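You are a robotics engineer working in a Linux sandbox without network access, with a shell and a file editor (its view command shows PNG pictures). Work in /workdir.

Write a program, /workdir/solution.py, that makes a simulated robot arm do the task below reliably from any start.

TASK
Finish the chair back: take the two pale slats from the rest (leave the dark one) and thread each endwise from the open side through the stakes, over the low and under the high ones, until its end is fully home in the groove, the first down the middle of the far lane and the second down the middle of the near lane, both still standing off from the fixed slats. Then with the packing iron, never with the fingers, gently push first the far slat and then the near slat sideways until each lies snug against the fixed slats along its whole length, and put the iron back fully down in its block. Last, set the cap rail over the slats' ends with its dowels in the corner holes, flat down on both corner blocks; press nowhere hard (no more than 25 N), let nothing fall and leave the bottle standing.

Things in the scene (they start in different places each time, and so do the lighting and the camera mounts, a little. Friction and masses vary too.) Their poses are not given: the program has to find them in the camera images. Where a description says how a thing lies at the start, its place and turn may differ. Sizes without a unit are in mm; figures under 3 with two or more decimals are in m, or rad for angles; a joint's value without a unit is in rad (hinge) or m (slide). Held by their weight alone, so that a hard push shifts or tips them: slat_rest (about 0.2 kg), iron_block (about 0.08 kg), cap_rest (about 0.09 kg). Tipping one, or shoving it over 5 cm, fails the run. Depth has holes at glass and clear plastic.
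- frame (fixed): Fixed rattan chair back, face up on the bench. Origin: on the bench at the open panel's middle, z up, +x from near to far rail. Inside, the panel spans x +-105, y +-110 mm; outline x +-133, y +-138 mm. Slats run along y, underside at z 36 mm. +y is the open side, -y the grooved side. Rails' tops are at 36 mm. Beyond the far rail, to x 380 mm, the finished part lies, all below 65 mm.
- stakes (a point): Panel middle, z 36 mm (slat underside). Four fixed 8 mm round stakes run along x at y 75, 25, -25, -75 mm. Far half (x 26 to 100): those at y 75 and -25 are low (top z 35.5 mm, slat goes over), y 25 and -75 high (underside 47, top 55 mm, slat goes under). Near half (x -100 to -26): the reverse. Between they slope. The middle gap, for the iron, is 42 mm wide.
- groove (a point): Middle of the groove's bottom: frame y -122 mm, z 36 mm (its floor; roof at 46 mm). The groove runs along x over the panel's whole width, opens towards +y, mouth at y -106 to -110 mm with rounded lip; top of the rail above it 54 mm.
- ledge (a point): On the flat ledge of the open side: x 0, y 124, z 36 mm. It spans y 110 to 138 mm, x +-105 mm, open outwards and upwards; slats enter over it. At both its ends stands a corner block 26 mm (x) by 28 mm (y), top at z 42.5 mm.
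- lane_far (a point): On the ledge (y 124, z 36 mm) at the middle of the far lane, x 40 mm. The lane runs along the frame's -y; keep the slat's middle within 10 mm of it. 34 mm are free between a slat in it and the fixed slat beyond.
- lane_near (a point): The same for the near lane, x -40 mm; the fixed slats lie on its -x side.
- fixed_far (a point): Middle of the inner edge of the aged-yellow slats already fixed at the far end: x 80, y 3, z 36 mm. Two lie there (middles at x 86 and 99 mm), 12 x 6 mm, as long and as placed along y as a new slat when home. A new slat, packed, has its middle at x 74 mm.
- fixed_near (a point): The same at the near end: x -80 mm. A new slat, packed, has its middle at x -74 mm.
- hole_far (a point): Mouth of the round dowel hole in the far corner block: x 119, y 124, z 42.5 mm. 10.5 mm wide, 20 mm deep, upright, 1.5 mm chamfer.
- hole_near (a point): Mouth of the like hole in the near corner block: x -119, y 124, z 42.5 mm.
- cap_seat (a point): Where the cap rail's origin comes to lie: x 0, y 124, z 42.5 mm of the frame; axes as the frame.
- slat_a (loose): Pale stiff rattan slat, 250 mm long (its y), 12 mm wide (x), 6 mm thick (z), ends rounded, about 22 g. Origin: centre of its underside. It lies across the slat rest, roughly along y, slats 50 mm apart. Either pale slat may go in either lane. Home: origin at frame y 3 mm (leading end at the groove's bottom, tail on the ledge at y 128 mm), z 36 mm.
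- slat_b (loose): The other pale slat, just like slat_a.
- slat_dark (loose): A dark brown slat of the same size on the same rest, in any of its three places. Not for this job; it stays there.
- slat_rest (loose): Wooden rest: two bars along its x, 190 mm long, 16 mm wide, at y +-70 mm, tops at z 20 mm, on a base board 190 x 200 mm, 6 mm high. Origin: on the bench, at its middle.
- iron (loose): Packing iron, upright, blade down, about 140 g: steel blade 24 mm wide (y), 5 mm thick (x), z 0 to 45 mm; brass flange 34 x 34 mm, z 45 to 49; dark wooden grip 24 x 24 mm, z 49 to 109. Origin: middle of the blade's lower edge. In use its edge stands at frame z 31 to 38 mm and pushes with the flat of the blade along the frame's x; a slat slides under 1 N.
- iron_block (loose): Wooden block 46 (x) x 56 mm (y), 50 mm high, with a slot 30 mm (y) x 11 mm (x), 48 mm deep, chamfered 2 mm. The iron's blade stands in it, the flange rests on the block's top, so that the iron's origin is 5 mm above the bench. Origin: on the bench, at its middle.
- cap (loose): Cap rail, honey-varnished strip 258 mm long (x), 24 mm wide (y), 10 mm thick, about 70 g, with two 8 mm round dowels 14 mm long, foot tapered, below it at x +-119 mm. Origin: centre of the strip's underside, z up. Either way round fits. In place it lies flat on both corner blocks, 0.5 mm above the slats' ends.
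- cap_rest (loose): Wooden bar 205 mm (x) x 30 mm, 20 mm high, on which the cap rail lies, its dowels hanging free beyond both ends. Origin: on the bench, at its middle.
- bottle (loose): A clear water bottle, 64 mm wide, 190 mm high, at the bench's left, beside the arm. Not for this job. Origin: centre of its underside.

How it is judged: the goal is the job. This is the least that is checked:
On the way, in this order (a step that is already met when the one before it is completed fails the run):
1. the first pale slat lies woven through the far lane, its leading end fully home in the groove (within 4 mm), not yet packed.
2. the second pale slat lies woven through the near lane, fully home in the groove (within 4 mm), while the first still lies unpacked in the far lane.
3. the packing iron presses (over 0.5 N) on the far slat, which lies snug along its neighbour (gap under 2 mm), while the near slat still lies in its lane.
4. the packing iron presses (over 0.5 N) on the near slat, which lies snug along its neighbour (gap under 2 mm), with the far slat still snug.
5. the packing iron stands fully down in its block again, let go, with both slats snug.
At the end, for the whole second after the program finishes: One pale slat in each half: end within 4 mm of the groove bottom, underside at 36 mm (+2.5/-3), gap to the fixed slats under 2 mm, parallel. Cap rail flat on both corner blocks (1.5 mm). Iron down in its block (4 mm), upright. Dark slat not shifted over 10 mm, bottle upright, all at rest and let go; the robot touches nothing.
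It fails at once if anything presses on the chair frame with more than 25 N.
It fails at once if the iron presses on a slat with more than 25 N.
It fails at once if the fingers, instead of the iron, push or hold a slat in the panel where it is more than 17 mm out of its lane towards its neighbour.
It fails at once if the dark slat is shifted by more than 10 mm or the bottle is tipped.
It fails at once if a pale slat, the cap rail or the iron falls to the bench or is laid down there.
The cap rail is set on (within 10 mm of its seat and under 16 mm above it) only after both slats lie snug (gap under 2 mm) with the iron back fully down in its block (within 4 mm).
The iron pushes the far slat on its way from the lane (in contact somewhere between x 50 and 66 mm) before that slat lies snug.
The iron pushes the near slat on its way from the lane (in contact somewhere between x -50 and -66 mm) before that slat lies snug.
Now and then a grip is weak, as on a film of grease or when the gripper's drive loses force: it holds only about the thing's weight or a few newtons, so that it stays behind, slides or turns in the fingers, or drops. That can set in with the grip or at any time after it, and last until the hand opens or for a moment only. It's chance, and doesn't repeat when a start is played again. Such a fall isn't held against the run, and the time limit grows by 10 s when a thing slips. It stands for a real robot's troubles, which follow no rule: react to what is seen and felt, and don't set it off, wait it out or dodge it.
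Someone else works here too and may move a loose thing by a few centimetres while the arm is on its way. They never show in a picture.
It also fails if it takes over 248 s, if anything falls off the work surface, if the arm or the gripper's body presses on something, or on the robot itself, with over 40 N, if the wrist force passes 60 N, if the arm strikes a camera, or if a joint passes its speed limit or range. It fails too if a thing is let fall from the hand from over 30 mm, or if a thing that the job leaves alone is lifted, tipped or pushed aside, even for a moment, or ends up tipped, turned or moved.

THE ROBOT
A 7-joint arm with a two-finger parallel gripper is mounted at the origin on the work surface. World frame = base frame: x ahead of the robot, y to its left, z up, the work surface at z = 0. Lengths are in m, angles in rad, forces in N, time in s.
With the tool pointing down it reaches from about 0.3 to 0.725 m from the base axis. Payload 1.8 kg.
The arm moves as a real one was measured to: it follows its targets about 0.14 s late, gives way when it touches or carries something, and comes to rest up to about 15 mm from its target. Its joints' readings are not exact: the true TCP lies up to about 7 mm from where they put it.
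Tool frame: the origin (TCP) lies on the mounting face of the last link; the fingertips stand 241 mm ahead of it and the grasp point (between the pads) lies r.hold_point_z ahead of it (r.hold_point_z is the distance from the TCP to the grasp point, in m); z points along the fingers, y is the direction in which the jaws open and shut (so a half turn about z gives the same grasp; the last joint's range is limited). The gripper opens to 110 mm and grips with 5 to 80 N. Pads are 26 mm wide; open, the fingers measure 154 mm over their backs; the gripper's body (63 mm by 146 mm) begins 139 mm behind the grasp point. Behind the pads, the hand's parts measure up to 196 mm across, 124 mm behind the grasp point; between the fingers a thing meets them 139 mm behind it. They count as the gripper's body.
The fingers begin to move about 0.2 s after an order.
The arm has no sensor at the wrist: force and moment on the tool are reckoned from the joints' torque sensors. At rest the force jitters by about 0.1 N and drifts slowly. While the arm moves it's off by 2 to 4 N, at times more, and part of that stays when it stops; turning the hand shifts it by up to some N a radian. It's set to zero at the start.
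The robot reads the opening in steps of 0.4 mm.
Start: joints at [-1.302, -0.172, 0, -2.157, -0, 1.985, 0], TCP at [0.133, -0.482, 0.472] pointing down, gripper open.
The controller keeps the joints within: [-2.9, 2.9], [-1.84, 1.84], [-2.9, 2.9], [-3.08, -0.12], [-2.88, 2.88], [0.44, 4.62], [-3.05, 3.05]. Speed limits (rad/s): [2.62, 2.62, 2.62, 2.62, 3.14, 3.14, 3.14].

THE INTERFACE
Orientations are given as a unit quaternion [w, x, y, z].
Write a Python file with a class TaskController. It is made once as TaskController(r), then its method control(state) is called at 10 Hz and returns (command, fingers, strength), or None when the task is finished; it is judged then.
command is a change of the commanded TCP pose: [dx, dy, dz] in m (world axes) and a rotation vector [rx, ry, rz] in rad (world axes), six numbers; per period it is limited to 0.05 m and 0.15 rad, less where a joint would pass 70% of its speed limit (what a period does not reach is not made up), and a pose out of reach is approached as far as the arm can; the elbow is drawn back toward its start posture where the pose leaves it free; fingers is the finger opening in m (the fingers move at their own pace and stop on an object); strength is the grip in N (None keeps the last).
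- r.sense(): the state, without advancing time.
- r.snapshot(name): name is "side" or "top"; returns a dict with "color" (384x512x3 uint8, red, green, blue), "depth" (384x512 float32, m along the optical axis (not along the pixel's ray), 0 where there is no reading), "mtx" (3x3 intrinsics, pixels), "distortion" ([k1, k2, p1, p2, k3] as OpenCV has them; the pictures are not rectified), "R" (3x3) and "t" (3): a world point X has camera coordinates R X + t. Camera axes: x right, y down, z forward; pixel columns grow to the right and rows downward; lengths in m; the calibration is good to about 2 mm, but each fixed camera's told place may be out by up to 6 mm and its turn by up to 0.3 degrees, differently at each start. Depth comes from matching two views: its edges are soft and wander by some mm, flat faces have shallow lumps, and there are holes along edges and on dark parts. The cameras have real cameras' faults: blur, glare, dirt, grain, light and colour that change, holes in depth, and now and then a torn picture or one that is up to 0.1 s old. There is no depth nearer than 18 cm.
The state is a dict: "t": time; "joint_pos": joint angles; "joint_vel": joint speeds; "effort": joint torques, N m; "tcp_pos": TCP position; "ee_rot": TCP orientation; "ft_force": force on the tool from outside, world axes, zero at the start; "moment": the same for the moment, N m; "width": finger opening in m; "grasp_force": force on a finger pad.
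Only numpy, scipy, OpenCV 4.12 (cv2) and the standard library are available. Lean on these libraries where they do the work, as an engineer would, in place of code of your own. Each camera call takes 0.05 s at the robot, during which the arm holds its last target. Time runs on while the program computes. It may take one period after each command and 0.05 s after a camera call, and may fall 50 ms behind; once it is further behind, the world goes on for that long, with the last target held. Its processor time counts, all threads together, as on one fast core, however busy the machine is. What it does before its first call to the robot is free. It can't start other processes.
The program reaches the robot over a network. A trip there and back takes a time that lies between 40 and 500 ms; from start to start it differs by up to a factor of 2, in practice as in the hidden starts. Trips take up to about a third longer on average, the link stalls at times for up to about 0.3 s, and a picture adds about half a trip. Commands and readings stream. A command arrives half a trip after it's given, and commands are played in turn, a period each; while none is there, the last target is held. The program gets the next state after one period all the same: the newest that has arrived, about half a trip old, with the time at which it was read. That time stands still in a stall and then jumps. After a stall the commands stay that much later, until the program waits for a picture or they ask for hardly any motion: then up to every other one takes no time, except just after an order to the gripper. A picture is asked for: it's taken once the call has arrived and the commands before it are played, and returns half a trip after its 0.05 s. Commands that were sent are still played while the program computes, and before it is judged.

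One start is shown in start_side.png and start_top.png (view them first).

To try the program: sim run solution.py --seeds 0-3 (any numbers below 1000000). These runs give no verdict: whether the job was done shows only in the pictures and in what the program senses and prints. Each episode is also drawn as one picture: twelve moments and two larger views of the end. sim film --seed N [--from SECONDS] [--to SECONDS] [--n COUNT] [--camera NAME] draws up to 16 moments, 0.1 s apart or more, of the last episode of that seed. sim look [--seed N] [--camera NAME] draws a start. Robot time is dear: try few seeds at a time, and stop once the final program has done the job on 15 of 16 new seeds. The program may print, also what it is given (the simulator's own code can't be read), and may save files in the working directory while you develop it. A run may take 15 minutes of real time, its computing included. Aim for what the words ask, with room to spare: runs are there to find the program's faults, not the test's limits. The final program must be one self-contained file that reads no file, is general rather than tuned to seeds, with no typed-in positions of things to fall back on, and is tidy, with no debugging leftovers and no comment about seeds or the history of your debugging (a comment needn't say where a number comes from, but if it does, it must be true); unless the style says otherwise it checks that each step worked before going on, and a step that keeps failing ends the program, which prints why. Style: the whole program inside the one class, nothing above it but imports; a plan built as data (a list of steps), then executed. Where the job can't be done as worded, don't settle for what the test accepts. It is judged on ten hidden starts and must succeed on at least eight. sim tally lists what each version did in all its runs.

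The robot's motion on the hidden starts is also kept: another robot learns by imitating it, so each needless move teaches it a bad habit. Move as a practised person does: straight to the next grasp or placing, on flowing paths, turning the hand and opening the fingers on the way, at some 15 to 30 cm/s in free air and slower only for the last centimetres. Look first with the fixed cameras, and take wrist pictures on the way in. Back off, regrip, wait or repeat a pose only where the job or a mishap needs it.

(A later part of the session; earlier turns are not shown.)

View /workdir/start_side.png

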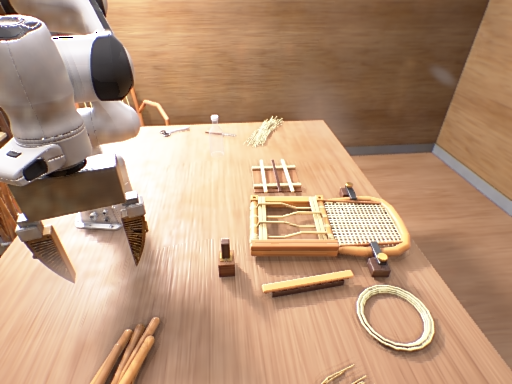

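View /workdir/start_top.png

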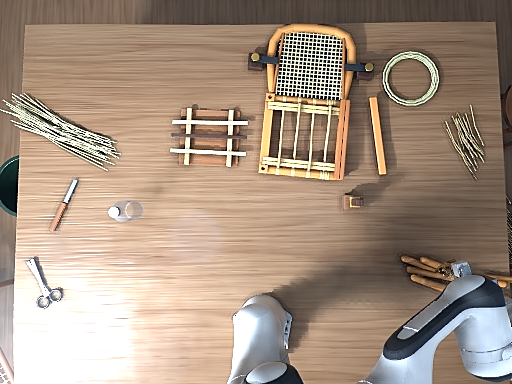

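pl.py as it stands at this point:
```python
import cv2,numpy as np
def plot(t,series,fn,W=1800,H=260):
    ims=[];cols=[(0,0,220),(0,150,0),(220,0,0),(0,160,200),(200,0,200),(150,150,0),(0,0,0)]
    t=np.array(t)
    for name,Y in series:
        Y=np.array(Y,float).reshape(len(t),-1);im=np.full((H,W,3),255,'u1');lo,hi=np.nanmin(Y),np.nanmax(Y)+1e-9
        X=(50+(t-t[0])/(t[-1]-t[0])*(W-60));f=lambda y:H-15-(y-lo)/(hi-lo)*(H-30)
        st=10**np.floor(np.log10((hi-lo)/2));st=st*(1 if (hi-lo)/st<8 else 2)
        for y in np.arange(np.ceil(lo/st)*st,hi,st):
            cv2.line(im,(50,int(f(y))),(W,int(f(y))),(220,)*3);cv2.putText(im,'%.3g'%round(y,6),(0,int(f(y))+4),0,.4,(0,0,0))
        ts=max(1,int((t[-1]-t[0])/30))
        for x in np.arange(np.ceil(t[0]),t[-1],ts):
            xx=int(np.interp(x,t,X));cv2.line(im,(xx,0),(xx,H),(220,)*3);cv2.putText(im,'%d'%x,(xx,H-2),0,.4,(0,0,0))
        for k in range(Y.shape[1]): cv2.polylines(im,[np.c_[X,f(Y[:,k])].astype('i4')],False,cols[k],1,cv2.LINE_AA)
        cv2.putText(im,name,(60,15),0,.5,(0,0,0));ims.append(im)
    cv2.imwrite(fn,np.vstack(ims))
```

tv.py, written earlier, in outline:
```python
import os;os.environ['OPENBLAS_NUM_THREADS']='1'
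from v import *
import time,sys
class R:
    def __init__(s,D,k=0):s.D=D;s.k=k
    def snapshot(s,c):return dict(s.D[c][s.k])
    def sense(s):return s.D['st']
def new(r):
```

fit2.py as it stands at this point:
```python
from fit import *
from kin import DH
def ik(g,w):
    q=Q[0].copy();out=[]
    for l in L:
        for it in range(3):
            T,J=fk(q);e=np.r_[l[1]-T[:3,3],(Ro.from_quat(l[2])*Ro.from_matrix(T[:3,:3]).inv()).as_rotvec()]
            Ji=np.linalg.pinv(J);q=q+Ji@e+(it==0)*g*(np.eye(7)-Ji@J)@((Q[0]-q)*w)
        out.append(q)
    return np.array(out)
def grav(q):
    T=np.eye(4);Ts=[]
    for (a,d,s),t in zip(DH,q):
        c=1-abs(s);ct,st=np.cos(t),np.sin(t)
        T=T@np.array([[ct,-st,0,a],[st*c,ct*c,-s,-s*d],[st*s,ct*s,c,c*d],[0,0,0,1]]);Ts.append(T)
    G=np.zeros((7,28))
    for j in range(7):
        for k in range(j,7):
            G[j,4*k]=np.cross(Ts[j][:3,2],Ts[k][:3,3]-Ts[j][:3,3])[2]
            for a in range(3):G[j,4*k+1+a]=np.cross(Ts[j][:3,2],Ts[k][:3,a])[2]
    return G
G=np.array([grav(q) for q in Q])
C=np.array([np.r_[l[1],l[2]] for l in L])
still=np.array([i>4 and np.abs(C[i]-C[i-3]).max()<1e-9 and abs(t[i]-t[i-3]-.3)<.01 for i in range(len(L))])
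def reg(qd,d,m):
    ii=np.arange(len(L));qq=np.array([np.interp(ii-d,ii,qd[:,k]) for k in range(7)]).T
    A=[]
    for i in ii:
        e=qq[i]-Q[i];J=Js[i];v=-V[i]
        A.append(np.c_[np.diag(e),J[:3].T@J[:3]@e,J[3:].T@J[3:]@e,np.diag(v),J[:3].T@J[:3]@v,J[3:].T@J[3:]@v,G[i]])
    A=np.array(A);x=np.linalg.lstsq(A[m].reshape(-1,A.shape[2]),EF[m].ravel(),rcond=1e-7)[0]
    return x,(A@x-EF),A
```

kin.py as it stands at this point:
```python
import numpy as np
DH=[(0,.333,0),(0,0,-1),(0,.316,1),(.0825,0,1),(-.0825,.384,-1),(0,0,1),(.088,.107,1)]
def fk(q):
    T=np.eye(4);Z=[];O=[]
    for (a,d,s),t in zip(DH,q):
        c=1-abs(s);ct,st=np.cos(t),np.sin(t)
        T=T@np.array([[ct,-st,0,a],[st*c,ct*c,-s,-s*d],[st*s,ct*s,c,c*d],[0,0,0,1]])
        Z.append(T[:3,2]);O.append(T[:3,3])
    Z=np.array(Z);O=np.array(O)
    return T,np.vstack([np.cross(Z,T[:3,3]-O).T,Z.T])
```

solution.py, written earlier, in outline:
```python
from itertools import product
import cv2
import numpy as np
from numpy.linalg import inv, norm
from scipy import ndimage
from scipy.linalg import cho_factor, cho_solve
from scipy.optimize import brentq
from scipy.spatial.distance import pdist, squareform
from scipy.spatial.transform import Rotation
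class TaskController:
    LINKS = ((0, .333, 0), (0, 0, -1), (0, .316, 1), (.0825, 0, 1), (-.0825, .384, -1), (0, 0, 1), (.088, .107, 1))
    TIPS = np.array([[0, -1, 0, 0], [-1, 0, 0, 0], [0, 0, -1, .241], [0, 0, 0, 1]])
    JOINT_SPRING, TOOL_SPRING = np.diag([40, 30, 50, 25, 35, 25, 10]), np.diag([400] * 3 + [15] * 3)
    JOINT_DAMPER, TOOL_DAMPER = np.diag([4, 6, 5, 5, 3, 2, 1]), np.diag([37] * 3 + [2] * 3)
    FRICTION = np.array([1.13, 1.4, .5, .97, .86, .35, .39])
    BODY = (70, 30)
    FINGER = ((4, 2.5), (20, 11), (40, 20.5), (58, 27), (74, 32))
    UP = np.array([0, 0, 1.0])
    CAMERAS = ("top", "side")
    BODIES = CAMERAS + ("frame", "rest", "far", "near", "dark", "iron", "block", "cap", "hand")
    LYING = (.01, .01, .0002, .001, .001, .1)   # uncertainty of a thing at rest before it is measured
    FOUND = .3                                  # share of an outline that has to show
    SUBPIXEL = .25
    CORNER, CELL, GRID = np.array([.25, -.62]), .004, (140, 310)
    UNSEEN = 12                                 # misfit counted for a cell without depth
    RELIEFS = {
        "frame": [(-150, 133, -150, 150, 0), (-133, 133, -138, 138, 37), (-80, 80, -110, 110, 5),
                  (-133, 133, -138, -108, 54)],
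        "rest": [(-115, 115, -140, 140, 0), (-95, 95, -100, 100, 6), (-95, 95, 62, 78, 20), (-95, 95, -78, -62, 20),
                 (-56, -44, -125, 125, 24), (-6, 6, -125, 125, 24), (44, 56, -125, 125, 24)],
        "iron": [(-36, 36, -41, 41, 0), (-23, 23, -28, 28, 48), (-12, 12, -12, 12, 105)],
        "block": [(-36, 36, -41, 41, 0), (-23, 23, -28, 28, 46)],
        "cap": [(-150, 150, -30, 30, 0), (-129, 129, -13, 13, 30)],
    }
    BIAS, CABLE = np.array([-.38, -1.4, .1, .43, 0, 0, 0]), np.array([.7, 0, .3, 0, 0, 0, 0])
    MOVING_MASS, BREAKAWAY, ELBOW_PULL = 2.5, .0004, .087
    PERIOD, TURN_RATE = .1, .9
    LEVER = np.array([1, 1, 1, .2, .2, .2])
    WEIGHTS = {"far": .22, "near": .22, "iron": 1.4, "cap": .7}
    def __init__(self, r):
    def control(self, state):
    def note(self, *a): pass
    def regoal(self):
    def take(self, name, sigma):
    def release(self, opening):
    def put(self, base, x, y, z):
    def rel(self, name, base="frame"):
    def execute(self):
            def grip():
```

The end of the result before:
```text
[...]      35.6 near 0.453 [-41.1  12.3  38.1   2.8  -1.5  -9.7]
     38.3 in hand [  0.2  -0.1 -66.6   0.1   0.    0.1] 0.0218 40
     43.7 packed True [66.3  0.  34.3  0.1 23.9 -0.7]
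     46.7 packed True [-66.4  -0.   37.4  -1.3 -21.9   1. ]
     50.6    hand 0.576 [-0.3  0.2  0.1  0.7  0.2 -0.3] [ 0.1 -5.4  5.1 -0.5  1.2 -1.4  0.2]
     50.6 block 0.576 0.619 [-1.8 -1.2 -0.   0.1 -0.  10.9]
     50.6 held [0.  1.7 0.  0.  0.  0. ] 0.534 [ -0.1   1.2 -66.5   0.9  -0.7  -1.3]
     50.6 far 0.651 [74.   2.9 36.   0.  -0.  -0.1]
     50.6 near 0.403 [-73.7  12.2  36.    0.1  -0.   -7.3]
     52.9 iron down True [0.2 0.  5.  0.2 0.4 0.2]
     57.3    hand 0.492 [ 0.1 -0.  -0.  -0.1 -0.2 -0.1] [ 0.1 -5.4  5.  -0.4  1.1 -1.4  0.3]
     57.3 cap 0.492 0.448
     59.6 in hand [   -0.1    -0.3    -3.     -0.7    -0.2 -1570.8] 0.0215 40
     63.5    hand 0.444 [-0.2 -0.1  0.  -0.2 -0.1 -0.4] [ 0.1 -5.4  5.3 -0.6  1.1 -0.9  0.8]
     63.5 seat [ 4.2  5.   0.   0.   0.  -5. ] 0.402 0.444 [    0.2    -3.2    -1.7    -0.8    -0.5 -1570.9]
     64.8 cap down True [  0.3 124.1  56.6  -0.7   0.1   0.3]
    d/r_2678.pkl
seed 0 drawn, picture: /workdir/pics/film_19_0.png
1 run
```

```bash
cd /workdir; cat > an.py <<'E'
import os;os.environ['OPENBLAS_NUM_THREADS']='1'
import sys,pickle,numpy as np,cv2
from pl import plot
from solution import TaskController
from tv import draw
from numpy.linalg import inv
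np.set_printoptions(precision=1,suppress=True,linewidth=200)
class RR:
    def __init__(s,l):s.l=l
    def sense(s):return s.l['state']
    def snapshot(s,c):return dict(s.l['pics'][c])
def load(n): return pickle.load(open(f'd/r_{n}.pkl','rb'))
def restore(l):
    c=TaskController(RR(l));c.look();c.T=dict(l['T']);c.P=l['P'].copy();c.joint_error=l['je'].copy();c.held=l['held'];return c
if __name__=='__main__':
    L,looks,T,je=load(sys.argv[1])
    if len(sys.argv)>2: L=[l for l in L if float(sys.argv[2])<l['st']['t']<float(sys.argv[3])]
    t=[l['st']['t'] for l in L];g=lambda f:np.array([f(l) for l in L])
    plot(t,[('tips',g(lambda l:l['tips'][:2,3])),('z',np.clip(g(lambda l:[l['tips'][2,3],l['goal'][2,3],l['st']['width']]),0,.17)*1e3),('err',np.clip(g(lambda l:l['err'][:3])*1e3,-6,6)),('rot',np.clip(g(lambda l:l['err'][3:])*1e3,-20,20)),('trim',g(lambda l:l['trim'][:3])*1e3),('F',g(lambda l:np.r_[l['st']['ft_force'],l['push'],l['st']['grasp_force']/10]))],'p.png',H=240)
    ims=[]
    for l in looks[1:]:
        c=restore(l);N=[n for n in ('hand','far','near','iron','cap') if n in c.T or n=='hand'];at=c.tips()[:3,3]
        ims.append(np.hstack([draw(c,'top',N,3,(130,150),at+(0,-.06,-.03)),draw(c,'side',N,3,(130,150),at+(0,-.03,.06))]))
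    ims+=[ims[0]*0]*(len(ims)%2)
    cv2.imwrite('a.png',np.vstack([np.hstack(ims[i:i+2]) for i in range(0,len(ims),2)]))
E
python3 an.py 2678
```

View /workdir/p.png

View /workdir/a.png

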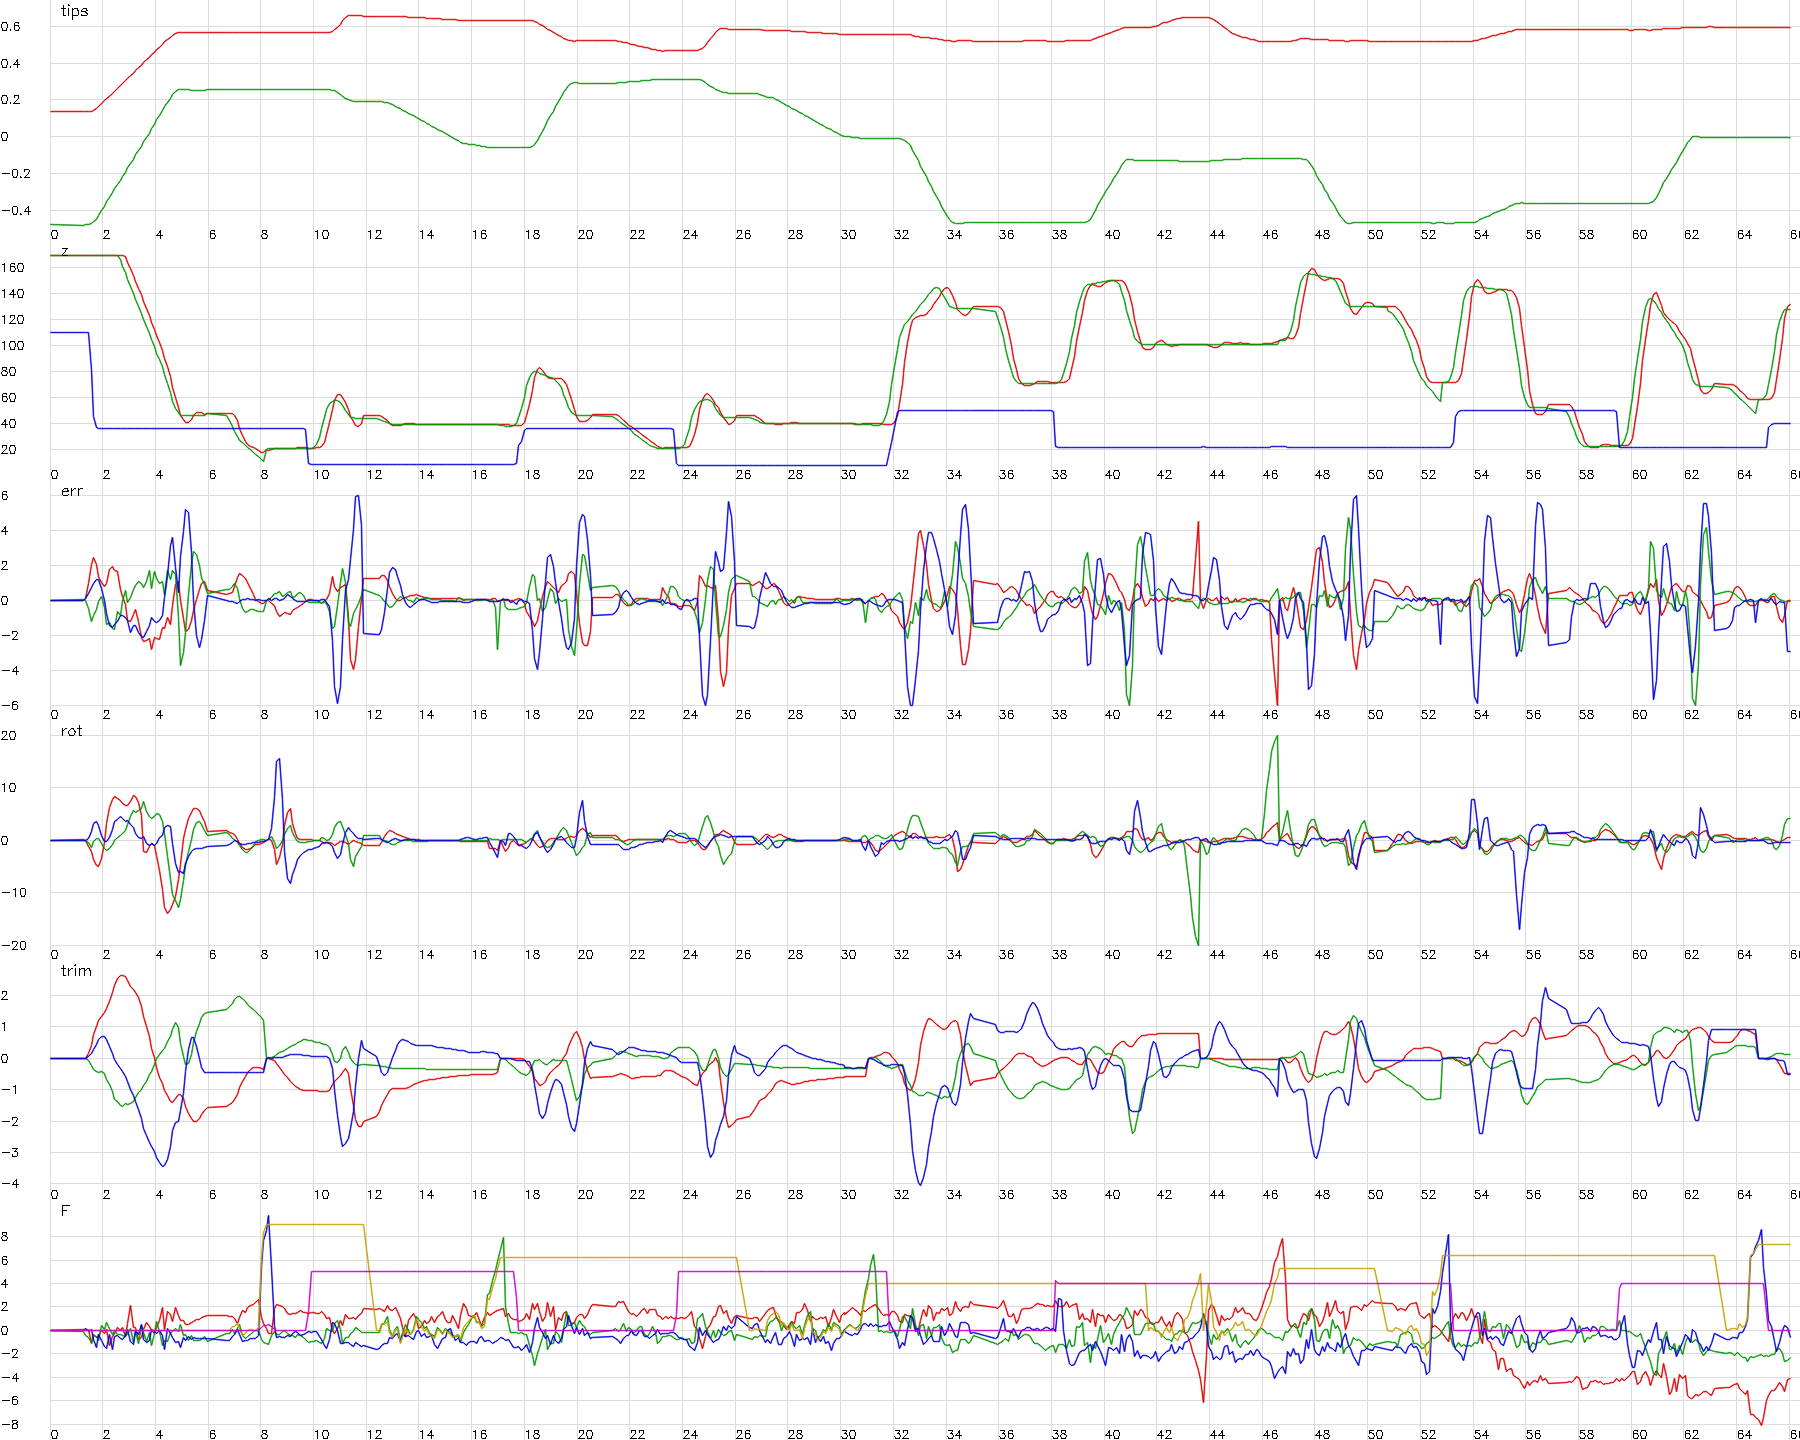

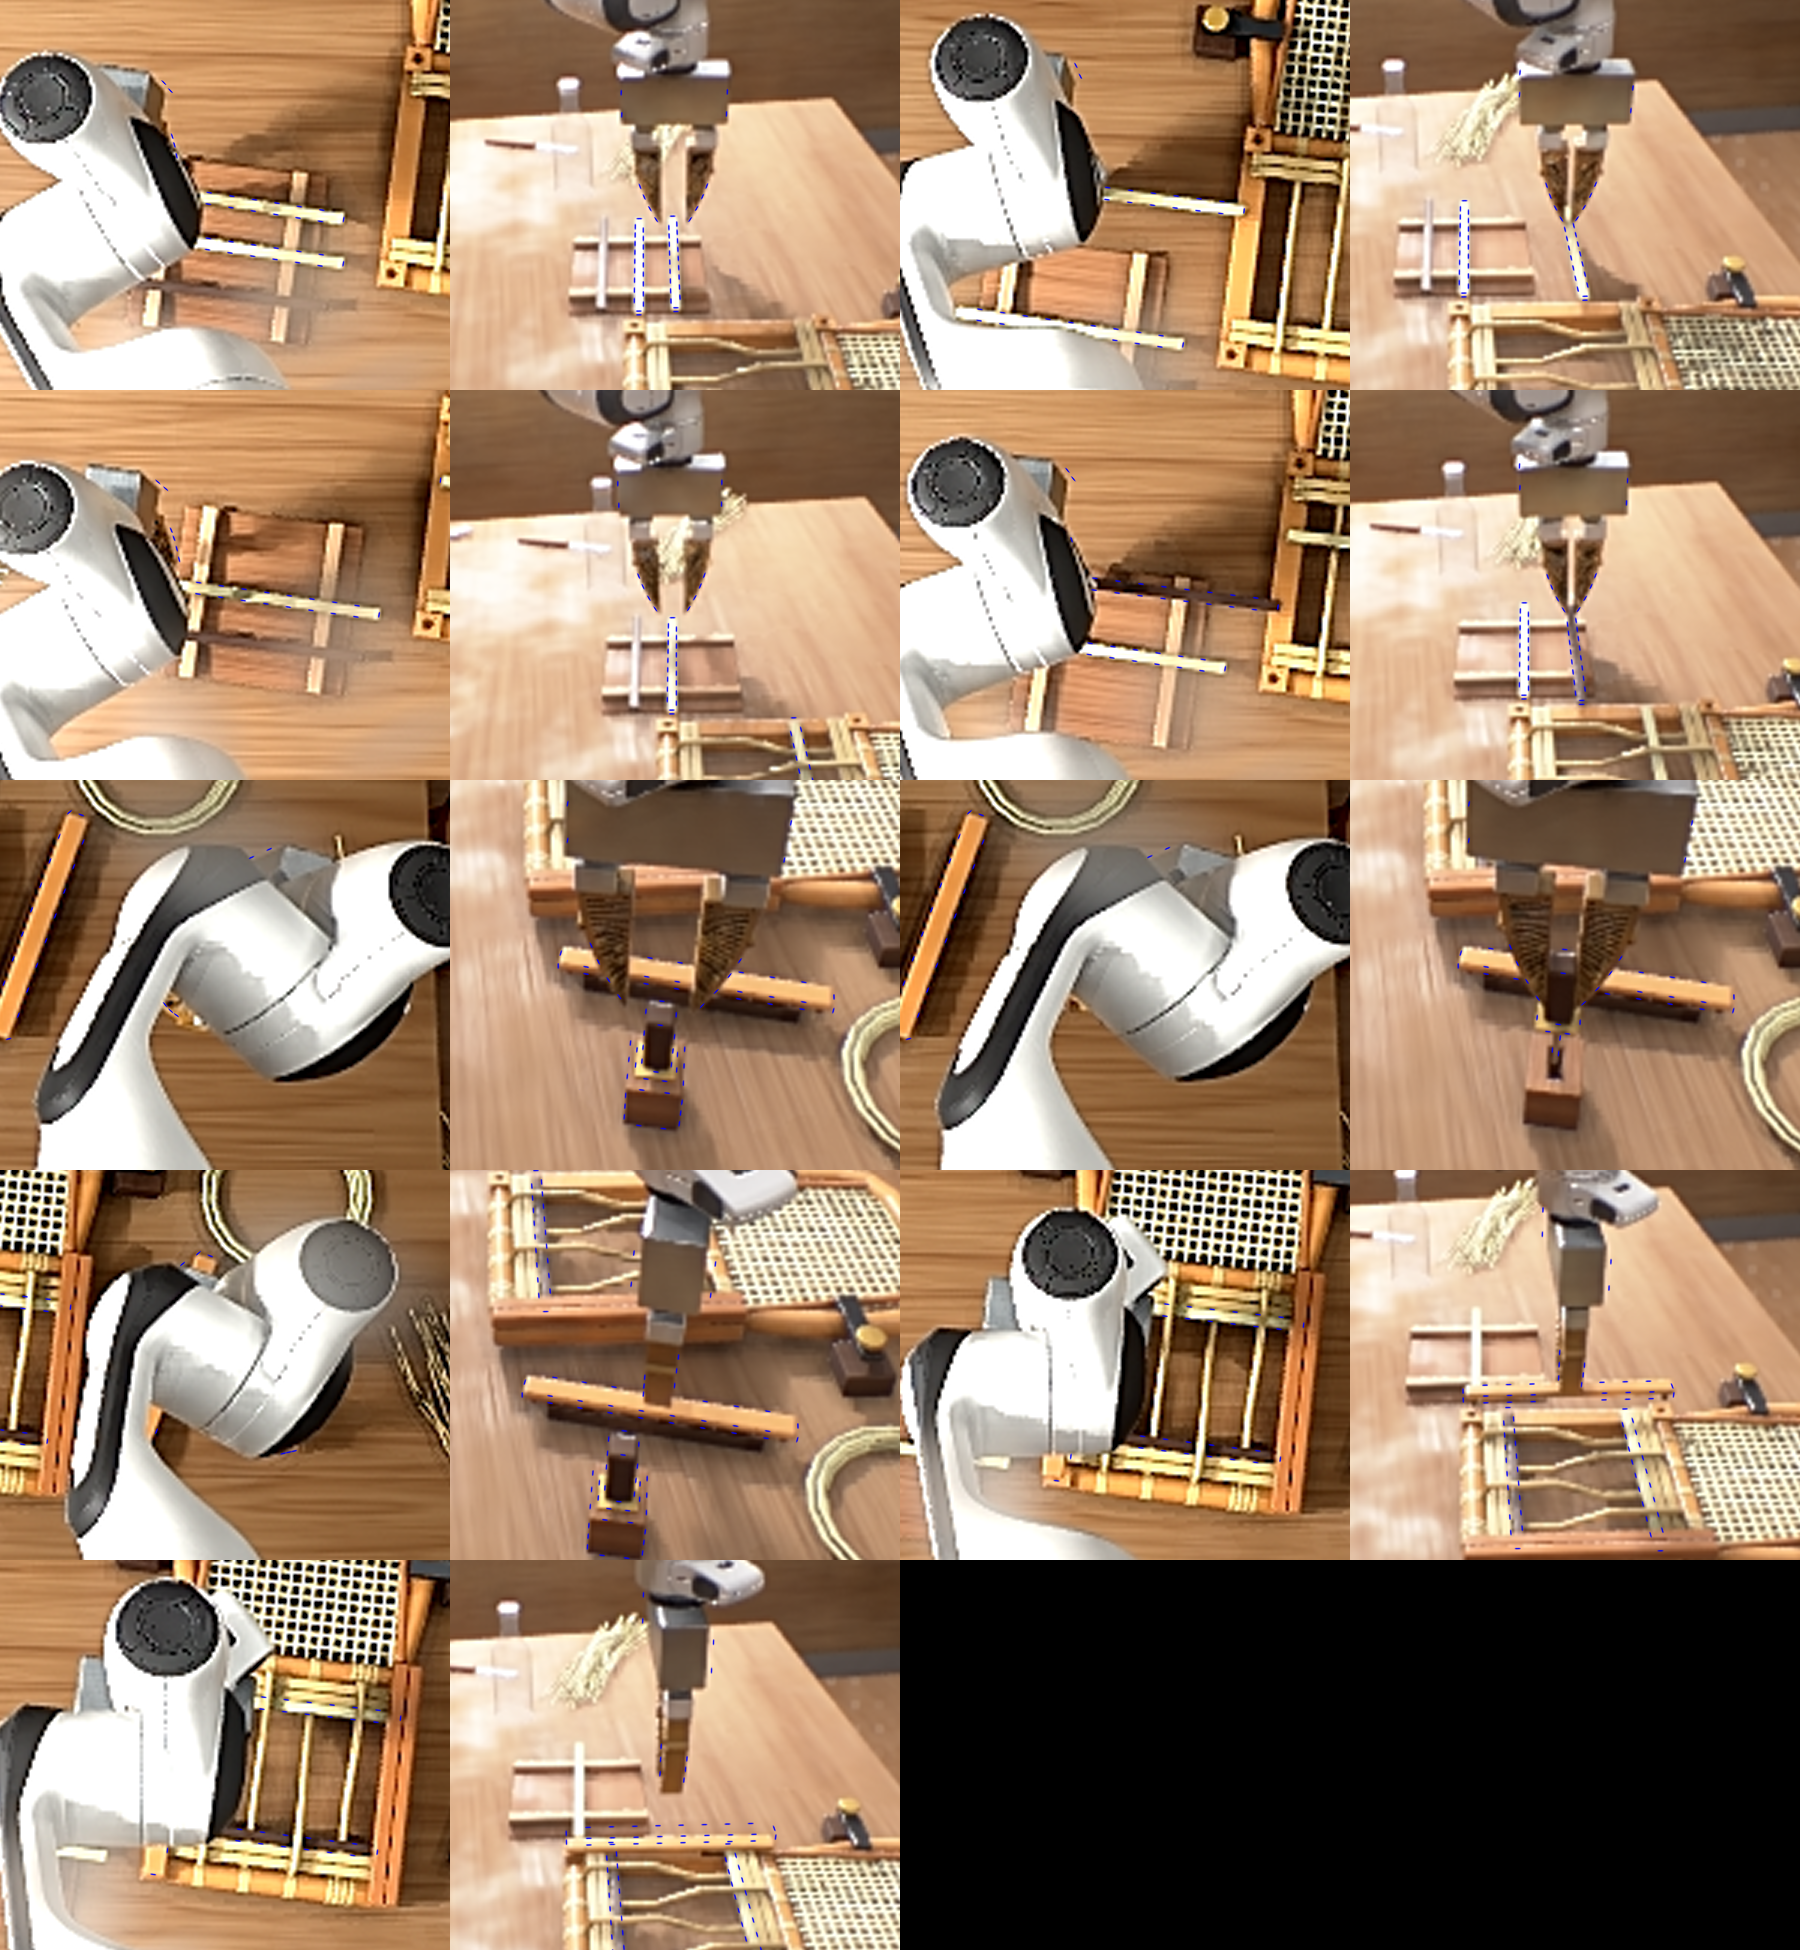

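```bash
cd /workdir; cat > fm.py <<'E'
from an import *
from fit2 import grav
from kin import DH,fk
np.set_printoptions(precision=3)
import glob
A=[];B=[];W=[]
for f in glob.glob('d/r_*.pkl')[:6]:
  L=pickle.load(open(f,'rb'))[0]
  for i in range(1,len(L)-1):
    a,b,c=[l['st'] for l in L[i-1:i+2]]
    if abs(c['t']-b['t']-.1)>.01 or abs(b['t']-a['t']-.1)>.01: continue
    q=b['joint_pos'];acc=(c['joint_vel']-a['joint_vel'])/.2;v=b['joint_vel']
    T=np.eye(4);Z=[];O=[]
    for (aa,d,s),t in zip(DH,q):
        cc=1-abs(s);ct,st=np.cos(t),np.sin(t)
        T=T@np.array([[ct,-st,0,aa],[st*cc,ct*cc,-s,-s*d],[st*s,ct*s,cc,cc*d],[0,0,0,1]]);Z.append(T[:3,2]);O.append(T[:3,3])
    J=fk(q)[1];Je=np.cross(Z,O[3]-np.array(O)).T*(np.arange(7)<3)
    A.append(np.c_[J[:3].T@J[:3]@acc,Je.T@Je@acc,np.diag(acc),np.diag(np.sign(v)),np.diag(v),np.eye(7),np.eye(7)*q[0],grav(q)])
    B.append(b['effort']+J.T@np.r_[b['ft_force'],b['moment']]);W.append(abs(v)>.01)
A,B,W=map(np.concatenate,(A,B,W))
for drop in ([],[1]):
  A2=A.copy();A2[:,drop]=0
  x=np.linalg.lstsq(A2[W],B[W],rcond=1e-6)[0];print(x[:9],x[9:16],x[16:23],(A2@x-B)[W].std())
E
python3 fm.py
```

```text
[ 3.582 -4.552  0.422  1.448  0.057  0.028  0.049  0.202  0.032] [1.123 1.429 0.561 0.904 0.837 0.384 0.394] [ 0.363  0.267 -0.871 -0.135  0.069 -0.103 -0.027] 0.12685082714973497
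[ 3.478 -0.     0.329  0.979  0.05   0.036  0.05   0.197  0.032] [1.124 1.428 0.559 0.905 0.838 0.385 0.394] [ 0.399  0.258 -0.829 -0.134  0.065 -0.105 -0.027] 0.1272556009660952
```

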